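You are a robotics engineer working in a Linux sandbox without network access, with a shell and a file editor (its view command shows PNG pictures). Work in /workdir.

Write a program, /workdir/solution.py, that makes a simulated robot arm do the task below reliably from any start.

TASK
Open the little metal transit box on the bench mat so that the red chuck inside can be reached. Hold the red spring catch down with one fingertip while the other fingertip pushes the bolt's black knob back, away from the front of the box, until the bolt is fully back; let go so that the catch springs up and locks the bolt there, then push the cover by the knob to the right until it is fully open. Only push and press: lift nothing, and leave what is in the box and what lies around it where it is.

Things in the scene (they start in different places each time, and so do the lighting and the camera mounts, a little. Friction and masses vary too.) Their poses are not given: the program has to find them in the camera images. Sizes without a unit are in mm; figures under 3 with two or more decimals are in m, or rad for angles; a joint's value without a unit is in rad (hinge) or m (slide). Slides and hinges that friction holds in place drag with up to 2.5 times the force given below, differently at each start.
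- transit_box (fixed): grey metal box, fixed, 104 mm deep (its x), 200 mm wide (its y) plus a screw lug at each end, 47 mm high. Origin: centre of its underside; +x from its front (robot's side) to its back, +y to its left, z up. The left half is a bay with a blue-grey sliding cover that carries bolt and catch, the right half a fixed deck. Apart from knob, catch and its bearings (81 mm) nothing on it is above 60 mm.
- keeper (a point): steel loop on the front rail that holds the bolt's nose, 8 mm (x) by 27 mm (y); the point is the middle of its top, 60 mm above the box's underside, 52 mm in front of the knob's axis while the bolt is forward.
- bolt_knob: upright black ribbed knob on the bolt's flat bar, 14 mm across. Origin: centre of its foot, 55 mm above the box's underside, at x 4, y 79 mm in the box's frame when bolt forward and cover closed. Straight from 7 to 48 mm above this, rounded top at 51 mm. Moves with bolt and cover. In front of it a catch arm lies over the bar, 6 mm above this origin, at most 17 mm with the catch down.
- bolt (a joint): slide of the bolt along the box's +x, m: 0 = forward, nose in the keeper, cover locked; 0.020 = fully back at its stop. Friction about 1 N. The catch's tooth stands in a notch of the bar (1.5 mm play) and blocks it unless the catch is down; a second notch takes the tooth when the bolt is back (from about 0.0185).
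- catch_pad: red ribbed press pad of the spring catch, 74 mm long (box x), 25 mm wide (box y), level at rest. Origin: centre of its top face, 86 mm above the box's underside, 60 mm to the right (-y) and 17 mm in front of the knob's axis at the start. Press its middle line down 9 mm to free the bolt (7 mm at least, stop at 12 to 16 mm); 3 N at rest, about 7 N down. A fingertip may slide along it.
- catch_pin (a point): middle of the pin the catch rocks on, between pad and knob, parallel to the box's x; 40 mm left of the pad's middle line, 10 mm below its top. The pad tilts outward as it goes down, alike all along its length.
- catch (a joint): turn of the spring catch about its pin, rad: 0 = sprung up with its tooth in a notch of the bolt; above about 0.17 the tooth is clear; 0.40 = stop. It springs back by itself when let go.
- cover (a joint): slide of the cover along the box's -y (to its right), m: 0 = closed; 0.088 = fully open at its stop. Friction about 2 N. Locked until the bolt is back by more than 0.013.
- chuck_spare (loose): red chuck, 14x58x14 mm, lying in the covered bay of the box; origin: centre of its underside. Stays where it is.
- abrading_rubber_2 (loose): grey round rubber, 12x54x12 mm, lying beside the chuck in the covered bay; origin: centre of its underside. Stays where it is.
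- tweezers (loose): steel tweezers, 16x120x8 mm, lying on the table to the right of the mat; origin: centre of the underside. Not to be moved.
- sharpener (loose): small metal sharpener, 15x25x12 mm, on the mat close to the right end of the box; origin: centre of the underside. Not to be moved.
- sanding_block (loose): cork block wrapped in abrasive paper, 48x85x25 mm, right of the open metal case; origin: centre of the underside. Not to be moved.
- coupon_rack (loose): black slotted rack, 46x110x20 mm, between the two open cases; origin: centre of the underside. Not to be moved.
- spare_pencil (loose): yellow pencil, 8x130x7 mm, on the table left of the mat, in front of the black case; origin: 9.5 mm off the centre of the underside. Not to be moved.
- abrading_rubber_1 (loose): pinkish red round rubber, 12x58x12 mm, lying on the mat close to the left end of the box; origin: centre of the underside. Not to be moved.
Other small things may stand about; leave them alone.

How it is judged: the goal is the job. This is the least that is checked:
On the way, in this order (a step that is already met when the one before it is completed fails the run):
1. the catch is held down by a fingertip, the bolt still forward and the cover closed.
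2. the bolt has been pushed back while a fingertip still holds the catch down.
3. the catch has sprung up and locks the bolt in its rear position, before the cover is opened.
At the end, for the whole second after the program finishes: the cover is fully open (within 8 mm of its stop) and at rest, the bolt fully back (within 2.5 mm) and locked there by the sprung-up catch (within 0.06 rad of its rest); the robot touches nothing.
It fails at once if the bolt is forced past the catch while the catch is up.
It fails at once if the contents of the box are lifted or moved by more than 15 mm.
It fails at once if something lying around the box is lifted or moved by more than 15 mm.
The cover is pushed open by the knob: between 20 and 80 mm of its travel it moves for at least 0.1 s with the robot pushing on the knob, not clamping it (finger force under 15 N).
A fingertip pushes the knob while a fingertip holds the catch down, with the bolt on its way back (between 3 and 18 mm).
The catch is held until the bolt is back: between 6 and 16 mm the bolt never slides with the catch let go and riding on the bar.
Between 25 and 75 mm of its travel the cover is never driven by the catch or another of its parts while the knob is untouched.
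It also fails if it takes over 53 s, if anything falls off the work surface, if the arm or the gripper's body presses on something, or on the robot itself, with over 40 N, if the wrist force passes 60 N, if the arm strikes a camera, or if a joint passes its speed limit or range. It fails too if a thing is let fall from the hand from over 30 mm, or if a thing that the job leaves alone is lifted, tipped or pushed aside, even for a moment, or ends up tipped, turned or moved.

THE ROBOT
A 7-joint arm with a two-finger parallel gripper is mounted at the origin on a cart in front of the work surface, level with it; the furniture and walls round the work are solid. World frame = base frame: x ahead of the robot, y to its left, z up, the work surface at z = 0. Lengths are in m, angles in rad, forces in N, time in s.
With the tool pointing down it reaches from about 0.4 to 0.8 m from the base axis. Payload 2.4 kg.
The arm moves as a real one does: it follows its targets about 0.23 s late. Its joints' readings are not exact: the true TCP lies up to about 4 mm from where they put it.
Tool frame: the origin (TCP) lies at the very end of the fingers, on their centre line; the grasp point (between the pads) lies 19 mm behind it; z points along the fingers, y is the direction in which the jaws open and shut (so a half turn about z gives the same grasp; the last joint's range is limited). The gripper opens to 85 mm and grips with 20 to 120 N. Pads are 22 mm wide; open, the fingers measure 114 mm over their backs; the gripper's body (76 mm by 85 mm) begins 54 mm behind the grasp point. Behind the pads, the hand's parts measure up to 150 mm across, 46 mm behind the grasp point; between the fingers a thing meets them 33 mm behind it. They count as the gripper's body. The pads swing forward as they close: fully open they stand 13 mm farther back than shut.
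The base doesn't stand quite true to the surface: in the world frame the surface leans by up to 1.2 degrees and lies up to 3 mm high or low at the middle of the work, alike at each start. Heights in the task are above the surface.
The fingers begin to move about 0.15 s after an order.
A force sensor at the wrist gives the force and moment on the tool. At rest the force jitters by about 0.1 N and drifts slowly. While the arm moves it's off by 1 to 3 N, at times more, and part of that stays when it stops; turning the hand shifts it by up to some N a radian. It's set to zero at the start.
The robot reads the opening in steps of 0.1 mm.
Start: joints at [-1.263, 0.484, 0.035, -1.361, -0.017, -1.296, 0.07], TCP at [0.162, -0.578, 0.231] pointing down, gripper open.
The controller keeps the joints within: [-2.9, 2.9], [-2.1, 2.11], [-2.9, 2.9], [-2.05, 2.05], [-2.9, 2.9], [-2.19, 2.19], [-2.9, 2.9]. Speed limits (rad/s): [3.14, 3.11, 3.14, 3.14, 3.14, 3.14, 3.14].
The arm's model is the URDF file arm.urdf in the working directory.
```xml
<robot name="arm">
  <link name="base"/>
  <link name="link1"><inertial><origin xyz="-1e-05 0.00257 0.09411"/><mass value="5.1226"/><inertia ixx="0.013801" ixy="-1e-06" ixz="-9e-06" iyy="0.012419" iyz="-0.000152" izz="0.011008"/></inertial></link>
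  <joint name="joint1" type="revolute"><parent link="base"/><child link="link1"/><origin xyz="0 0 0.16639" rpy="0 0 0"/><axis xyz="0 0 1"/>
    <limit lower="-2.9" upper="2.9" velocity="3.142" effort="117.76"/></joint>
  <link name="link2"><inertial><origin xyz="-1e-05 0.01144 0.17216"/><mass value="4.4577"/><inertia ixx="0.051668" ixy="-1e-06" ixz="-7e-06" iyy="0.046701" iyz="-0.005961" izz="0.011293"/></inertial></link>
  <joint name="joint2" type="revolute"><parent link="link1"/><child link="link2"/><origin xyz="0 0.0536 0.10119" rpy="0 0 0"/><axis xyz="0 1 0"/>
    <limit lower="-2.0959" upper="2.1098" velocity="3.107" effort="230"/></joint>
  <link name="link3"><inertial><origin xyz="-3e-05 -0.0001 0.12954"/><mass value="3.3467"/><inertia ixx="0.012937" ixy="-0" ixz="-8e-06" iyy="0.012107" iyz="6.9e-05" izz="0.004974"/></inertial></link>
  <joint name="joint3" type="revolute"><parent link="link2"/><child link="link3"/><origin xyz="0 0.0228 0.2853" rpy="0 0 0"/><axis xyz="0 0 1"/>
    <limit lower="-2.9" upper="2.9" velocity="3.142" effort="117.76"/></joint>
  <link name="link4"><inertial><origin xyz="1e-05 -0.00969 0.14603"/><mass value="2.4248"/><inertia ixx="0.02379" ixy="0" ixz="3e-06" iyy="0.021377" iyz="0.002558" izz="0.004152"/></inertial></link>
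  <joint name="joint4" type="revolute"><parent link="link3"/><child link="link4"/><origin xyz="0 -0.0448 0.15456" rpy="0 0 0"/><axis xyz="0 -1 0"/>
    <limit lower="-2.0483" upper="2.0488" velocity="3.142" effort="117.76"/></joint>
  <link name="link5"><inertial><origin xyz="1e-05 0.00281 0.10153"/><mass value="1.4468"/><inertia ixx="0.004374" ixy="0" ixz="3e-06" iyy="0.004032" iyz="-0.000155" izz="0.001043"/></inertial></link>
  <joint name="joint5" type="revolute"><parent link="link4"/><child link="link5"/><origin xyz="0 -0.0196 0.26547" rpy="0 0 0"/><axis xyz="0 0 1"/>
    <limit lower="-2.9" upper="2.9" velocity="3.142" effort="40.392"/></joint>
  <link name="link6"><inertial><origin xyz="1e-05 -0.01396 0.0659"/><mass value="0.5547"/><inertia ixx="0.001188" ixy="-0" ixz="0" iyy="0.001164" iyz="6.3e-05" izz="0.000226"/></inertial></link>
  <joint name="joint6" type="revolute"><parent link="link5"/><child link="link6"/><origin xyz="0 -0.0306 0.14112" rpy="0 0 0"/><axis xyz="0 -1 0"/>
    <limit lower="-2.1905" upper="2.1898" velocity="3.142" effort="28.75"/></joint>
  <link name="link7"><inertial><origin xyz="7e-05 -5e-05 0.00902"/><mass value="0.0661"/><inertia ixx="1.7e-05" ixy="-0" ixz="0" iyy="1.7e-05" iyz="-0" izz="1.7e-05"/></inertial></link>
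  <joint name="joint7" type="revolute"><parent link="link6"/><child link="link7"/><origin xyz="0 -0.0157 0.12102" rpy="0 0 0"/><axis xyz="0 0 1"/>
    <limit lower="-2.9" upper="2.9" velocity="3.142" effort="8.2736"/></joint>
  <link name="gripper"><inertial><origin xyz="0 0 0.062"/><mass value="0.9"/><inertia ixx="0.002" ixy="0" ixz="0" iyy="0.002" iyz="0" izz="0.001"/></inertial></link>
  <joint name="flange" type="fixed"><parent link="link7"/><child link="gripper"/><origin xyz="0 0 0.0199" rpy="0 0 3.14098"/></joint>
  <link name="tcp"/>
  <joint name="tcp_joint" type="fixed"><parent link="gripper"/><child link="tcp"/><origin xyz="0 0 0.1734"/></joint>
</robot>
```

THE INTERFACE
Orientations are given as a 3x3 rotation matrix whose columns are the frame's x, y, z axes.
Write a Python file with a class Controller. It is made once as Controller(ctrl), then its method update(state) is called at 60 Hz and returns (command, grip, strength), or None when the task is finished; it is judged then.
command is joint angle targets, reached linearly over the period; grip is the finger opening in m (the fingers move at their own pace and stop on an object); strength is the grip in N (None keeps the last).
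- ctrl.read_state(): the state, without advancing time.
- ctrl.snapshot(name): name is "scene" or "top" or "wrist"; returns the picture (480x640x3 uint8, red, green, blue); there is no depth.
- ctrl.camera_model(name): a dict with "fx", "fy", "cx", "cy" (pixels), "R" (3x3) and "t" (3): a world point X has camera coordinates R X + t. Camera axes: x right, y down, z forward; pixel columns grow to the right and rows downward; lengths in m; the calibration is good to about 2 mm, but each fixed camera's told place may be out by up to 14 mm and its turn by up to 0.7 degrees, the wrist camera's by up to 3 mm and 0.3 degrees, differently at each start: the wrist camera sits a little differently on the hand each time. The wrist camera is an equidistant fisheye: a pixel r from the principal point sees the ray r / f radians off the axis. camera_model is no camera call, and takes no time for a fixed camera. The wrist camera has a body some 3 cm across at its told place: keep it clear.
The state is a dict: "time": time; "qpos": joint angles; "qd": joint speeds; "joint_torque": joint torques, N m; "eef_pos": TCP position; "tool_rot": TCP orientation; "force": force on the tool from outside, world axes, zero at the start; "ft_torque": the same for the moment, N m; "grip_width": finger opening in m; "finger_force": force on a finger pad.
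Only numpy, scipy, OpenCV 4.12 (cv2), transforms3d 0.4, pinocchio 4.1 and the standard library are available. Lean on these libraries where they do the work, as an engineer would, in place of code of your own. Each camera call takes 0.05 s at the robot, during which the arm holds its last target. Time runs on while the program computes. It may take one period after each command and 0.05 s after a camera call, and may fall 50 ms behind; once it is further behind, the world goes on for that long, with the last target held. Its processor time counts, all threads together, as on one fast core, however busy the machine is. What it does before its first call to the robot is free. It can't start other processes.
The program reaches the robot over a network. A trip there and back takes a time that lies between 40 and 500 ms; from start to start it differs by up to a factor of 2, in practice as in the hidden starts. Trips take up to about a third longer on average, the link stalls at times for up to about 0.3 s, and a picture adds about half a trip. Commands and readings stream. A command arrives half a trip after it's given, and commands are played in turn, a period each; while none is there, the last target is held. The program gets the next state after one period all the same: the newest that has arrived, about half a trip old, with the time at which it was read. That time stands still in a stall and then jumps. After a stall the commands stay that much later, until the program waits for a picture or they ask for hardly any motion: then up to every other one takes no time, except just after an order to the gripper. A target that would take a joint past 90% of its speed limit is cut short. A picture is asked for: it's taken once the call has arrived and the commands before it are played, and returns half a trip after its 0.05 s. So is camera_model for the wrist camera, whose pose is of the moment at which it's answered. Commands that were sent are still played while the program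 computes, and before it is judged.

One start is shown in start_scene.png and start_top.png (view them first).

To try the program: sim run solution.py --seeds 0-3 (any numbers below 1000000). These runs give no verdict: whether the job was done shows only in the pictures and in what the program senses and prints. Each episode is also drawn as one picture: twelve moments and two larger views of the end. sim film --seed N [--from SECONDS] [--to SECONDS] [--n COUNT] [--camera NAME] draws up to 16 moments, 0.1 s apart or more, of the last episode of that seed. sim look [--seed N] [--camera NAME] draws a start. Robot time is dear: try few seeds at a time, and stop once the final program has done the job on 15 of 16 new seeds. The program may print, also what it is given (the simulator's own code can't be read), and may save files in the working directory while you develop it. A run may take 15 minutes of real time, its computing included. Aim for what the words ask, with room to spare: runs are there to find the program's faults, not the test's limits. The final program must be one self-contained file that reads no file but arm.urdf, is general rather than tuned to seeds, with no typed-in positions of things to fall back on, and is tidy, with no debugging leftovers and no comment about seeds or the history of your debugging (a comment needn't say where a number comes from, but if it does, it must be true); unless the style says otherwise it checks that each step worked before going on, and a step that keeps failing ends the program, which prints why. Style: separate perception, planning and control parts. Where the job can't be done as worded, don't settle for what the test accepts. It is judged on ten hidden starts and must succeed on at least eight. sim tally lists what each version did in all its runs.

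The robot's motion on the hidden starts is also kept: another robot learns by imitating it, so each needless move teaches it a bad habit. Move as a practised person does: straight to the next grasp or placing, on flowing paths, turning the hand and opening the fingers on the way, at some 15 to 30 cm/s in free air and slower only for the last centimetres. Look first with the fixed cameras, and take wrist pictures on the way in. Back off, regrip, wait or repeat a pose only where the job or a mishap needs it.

View /workdir/start_scene.png

View /workdir/start_top.png

```bash
cd /workdir; ls -la; sim --help; sim run --help; sim look --help; sim film --help; nproc; python --version
```

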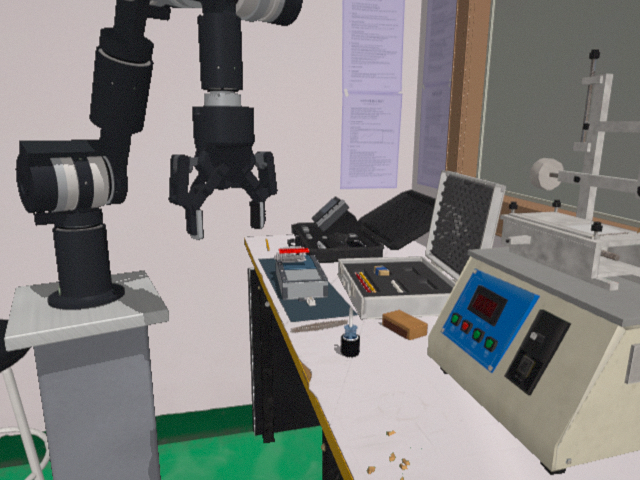

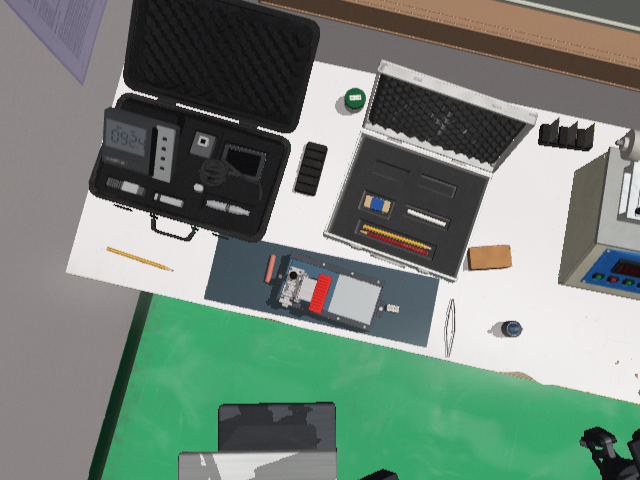

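```text
total 924
drwxr-xr-x  3 agent agent   4096 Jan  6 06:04 .
drwxr-xr-x 23 root  root    4096 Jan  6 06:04 ..
-rw-r--r--  1 agent agent   3470 Jan  1  1970 arm.urdf
drwxr-xr-x  2 agent agent   4096 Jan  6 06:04 pics
-rw-r--r--  1 agent agent 493953 Jan  1  1970 start_scene.png
-rw-r--r--  1 agent agent 432090 Jan  1  1970 start_top.png
usage: sim [-h] {run,look,film,tally} ...

positional arguments:
  {run,look,film,tally}

options:
  -h, --help            show this help message and exit
usage: sim run [-h] [--seeds SEEDS] [--film] program

positional arguments:
  program

options:
  -h, --help     show this help message and exit
  --seeds SEEDS
  --film
usage: sim look [-h] [--seed SEED] [--camera CAMERA]

options:
  -h, --help       show this help message and exit
  --seed SEED
  --camera CAMERA
usage: sim film [-h] [--seed SEED] [--from START] [--to STOP] [--n N]
                [--camera CAMERA]

options:
  -h, --help       show this help message and exit
  --seed SEED
  --from START
  --to STOP
  --n N
  --camera CAMERA
4
Python 3.13.15
```

```bash
cd /workdir; for s in 1 2 3; do sim look --seed $s --camera top; done; sim look --seed 1 --camera wrist; ls pics; python -c "
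import cv2
a=cv2.imread('start_top.png')[230:350,250:410];b=cv2.imread('start_scene.png')[220:340,230:390]
import numpy as np
cv2.imwrite('/tmp/z.png',np.hstack([cv2.resize(x,None,fx=5,fy=5,interpolation=cv2.INTER_CUBIC) for x in (a,b)]))"
```

View /tmp/z.png

```text
picture: /workdir/pics/look_1.png
picture: /workdir/pics/look_2.png
picture: /workdir/pics/look_3.png
picture: /workdir/pics/look_4.png
look_1.png
look_2.png
look_3.png
look_4.png
```

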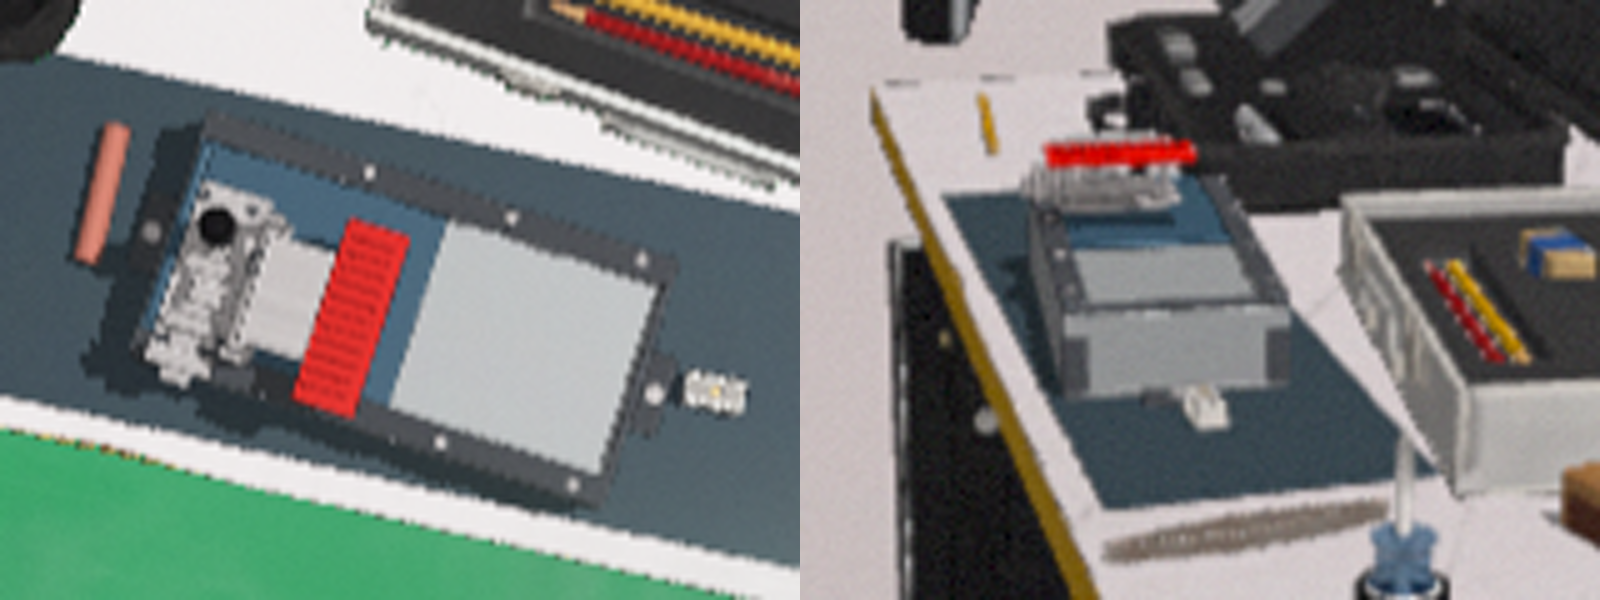

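```bash
cd /workdir; python -c "
import cv2,numpy as np
a=[cv2.imread(f'pics/look_{i}.png') for i in range(1,5)];print([x.shape for x in a])
cv2.imwrite('/tmp/z.png',np.vstack([np.hstack(a[:2]),np.hstack(a[2:])]))"
```

View /tmp/z.png

```text
[(480, 640, 3), (480, 640, 3), (480, 640, 3), (480, 640, 3)]
```

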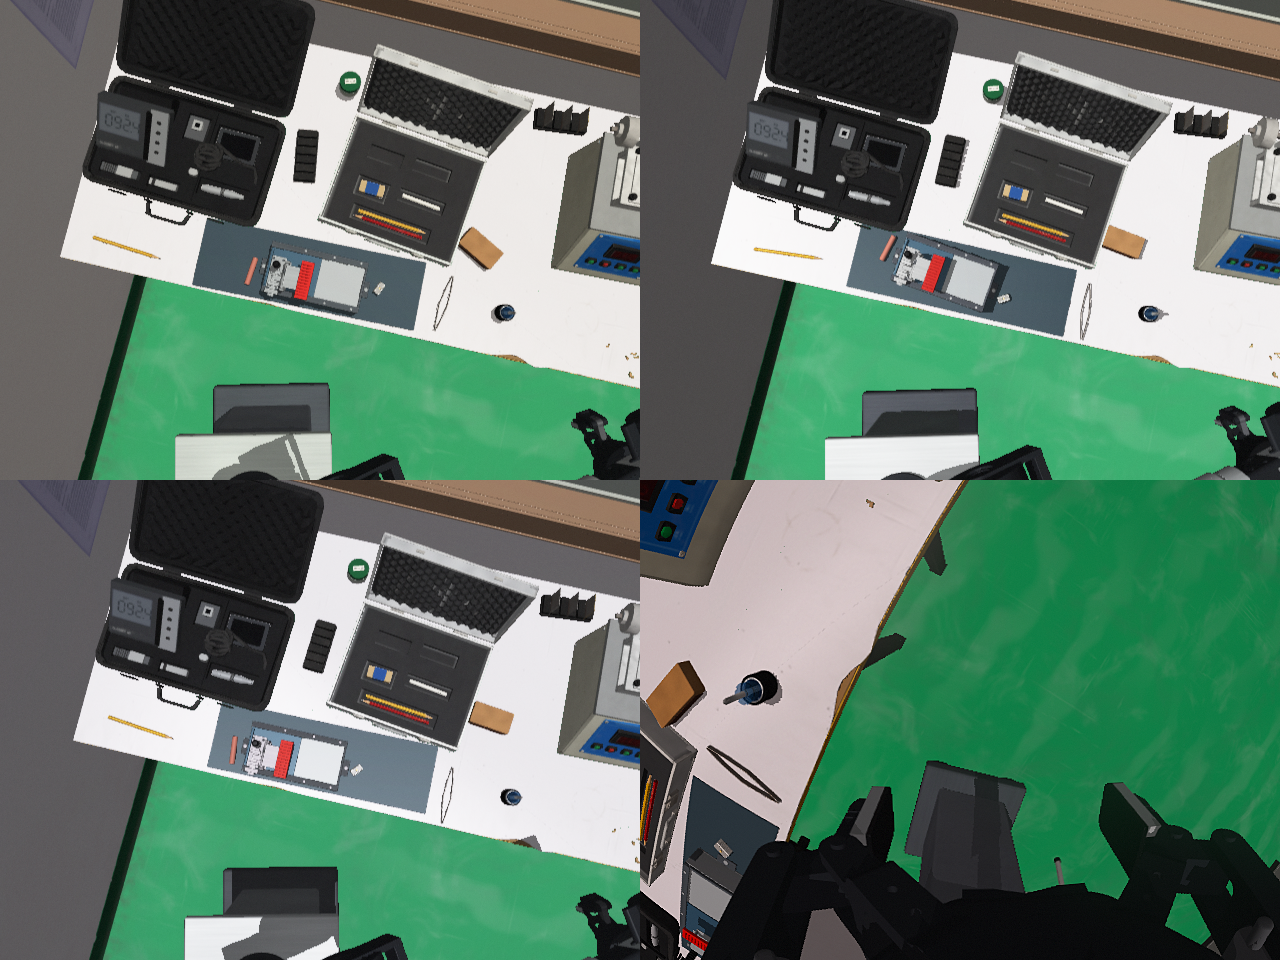

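```bash
mkdir -p /workdir/dev; cd /workdir; cat > dev/probe.py <<'E'
import numpy as np, cv2, pinocchio as pin, pickle, time
np.set_printoptions(precision=4,suppress=True,linewidth=150)
M=pin.buildModelFromUrdf('arm.urdf');D=M.createData();F=M.getFrameId('tcp')
def fk(q):
    pin.framesForwardKinematics(M,D,np.array(q));return D.oMf[F].copy()
def ik(p,R,q):
    q=np.array(q)
    for i in range(60):
        T=fk(q);e=np.r_[p-T.translation,pin.log3(R@T.rotation.T)]
        J=pin.computeFrameJacobian(M,D,q,F,pin.LOCAL_WORLD_ALIGNED)
        Ji=J.T@np.linalg.inv(J@J.T+1e-5*np.eye(6))
        n=np.zeros(7);n[2]=-q[2]*.3
        d=Ji@e+(np.eye(7)-Ji@J)@n
        q+=d*min(1,.3/max(abs(d).max(),1e-9))
    return q
class Controller:
    def __init__(s,c):
        s.c=c;s.g=s.run();s.log=[];s.pics=[]
    def update(s,st):
        s.st=st;s.log.append((st,getattr(s,'q',None)))
        return next(s.g,None)
    def snap(s,n):
        t0=s.c.read_state()['time'];im=s.c.snapshot(n);t1=s.c.read_state()['time'];m=s.c.camera_model(n);st=s.c.read_state()
        print(n,t0,t1,st['time'])
        s.pics.append((n,im,m,st));return im,m
    def go(s,q,T,w,hold=.8):
        q0=s.q.copy();n=int(T*60)
        for i in range(1,n+1+int(hold*60)):
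            u=min(1,i/n);s.q=q0+(q-q0)*(10*u**3-15*u**4+6*u**5);yield s.q,w,None
    def run(s):
        s.q=np.array(s.st['qpos']);print(s.st, fk(s.q))
        im,m=s.snap('top');print(m);print(s.snap('scene')[1]);mw=s.snap('wrist')[1];print(mw)
        Rt=np.array(s.st['tool_rot']);Rw=np.array(mw['R'])
        print('cam in tool',Rt.T@(-Rw.T@mw['t']-s.st['eef_pos']),Rt.T@Rw.T)
        i=im.astype(int);k=((i[...,0]>120)&(i[...,0]>2.5*i[...,1])&(i[...,0]>2.5*i[...,2])).astype(np.uint8)
        n,l,stt,_=cv2.connectedComponentsWithStats(k);b=1+np.argmax(stt[1:,4]);v,u=np.nonzero(l==b)
        R=np.array(m['R']);C=-R.T@m['t'];d=np.c_[(u-m['cx'])/m['fx'],(v-m['cy'])/m['fy'],np.ones(len(u))]@R
        P=C+d*((.086-C[2])/d[:,2])[:,None];c=P.mean(0);x=np.linalg.eigh(np.cov(P[:,:2].T))[1][:,1];x=x*np.sign(x[0])
        X=np.r_[x,0];Z=np.array([0,0,1.]);Y=np.cross(Z,X);print(C,c,X)
        sg=np.sign(Rt[:,0]@np.array([np.cos(s.q[0]),np.sin(s.q[0]),0]))
        Rg=np.c_[sg*X,-sg*Y,-Z]
        for j,(off,w) in enumerate([((-.02,.03,.14),.052),((-.02,.03,.08),.052),((-.01,.03,.045),.052),((-.01,.03,.045),.085)]):
            q=ik(c+off[0]*X+off[1]*Y+off[2]*Z,Rg,s.q);print(q)
            yield from s.go(q,2.8 if j==0 else .8,w)
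            s.snap('wrist')
        s.snap('scene');s.snap('top')
        pickle.dump((s.pics,s.log),open(f'dev/probe_{int(time.time())}.pkl','wb'))
E
sim run dev/probe.py --seeds 1; ls dev pics
```

```text
seed 1: ran (11.01 s)
  peaks (forces smoothed over 0.04 s; joint_speed as a share of its limit): {'wrist_N': 0.5, 'joint_speed': 0.25}
  printed:
    {'time': 0.0, 'qpos': array([-1.2633,  0.4855,  0.0354, -1.3619, -0.017 , -1.2965,  0.0701]), 'qd': array([-0.0021, -0.0001,  0.0025,  0.0017,  0.0015,  0.0021,  0.0014]), 'joint_torque': array([ -0.3906, -34.7865,  -1.6325,  14.2736,  -0.6234,   0.0119,   0.0101]), 'eef_pos': array([ 0.1622, -0.5772,  0.2303]), 'tool_rot': array([[ 0.2705, -0.9627, -0.0005],
           [-0.9627, -0.2705,  0.0019],
           [-0.002 , -0.    , -1.    ]]), 'force': array([0., 0., 0.]), 'ft_torque': array([ 0.0022, -0.0051,  0.0015]), 'finger_force': 0.0, 'grip_width': 0.08540999999999999}   R =
        0.270551    -0.962706 -0.000537219
       -0.962704    -0.270551   0.00192522
     -0.00199877 -3.68837e-06    -0.999998
      p =  0.162191 -0.577218  0.230307
    
    top 0.0 0.0917 0.0917
    {'fx': 661.7141739362315, 'fy': 661.7141739362315, 'cx': 311.4902183425223, 'cy': 239.07912873422697, 'R': array([[-0.0189, -0.9998, -0.0096],
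           [-0.9941,  0.0198, -0.107 ],
           [ 0.1071,  0.0076, -0.9942]]), 't': array([-0.0993,  0.5363,  1.3262])}
    scene 0.0917 0.2 0.2
    {'fx': 473.5077618160547, 'fy': 473.5077618160547, 'cx': 325.62921179527484, 'cy': 237.84640889146544, 'R': array([[ 0.8753, -0.4837, -0.0008],
           [-0.1159, -0.2081, -0.9712],
           [ 0.4696,  0.8501, -0.2382]]), 't': array([-0.5602,  0.1177,  1.0648])}
    wrist 0.2 0.325 0.375
    {'fx': 371.64829954431775, 'fy': 371.64829954431775, 'cx': 319.4572171682845, 'cy': 241.7370796716413, 'R': array([[-0.9623, -0.2719, -0.0001],
           [-0.2608,  0.9229,  0.2832],
           [-0.077 ,  0.2725, -0.9591]]), 't': array([0.0183, 0.5392, 0.5475])}
    cam in tool [ 0.0723 -0.0192 -0.1423] [[ 0.0014 -0.9596 -0.2813]
     [ 1.      0.0014  0.0004]
     [ 0.     -0.2813  0.9596]]
    [ 0.3892 -0.1199  1.375 ] [ 0.448  -0.0937  0.086 ] [ 0.9698 -0.244   0.    ]
    [-0.0583  0.1501  0.     -1.831  -0.     -1.1605  0.1888]
    wrist 3.975 4.1083 4.1417
    [-0.0582  0.2169 -0.     -1.9163  0.     -1.0084  0.1888]
    wrist 5.7333 5.8667 5.9167
    [-0.0624  0.285   0.     -1.9307 -0.     -0.926   0.1847]
    wrist 7.525 7.65 7.6833
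    [-0.0624  0.285   0.     -1.9307 -0.     -0.926   0.1847]
    wrist 9.2833 9.4083 9.4583
    scene 9.4583 9.5833 9.5833
    top 9.5833 9.6833 9.6833
seed 1 drawn, picture: /workdir/pics/film_1_1.png
1 run
dev:
probe.py
probe_1799215562.pkl

pics:
film_1_1.png
look_1.png
look_2.png
look_3.png
look_4.png
```

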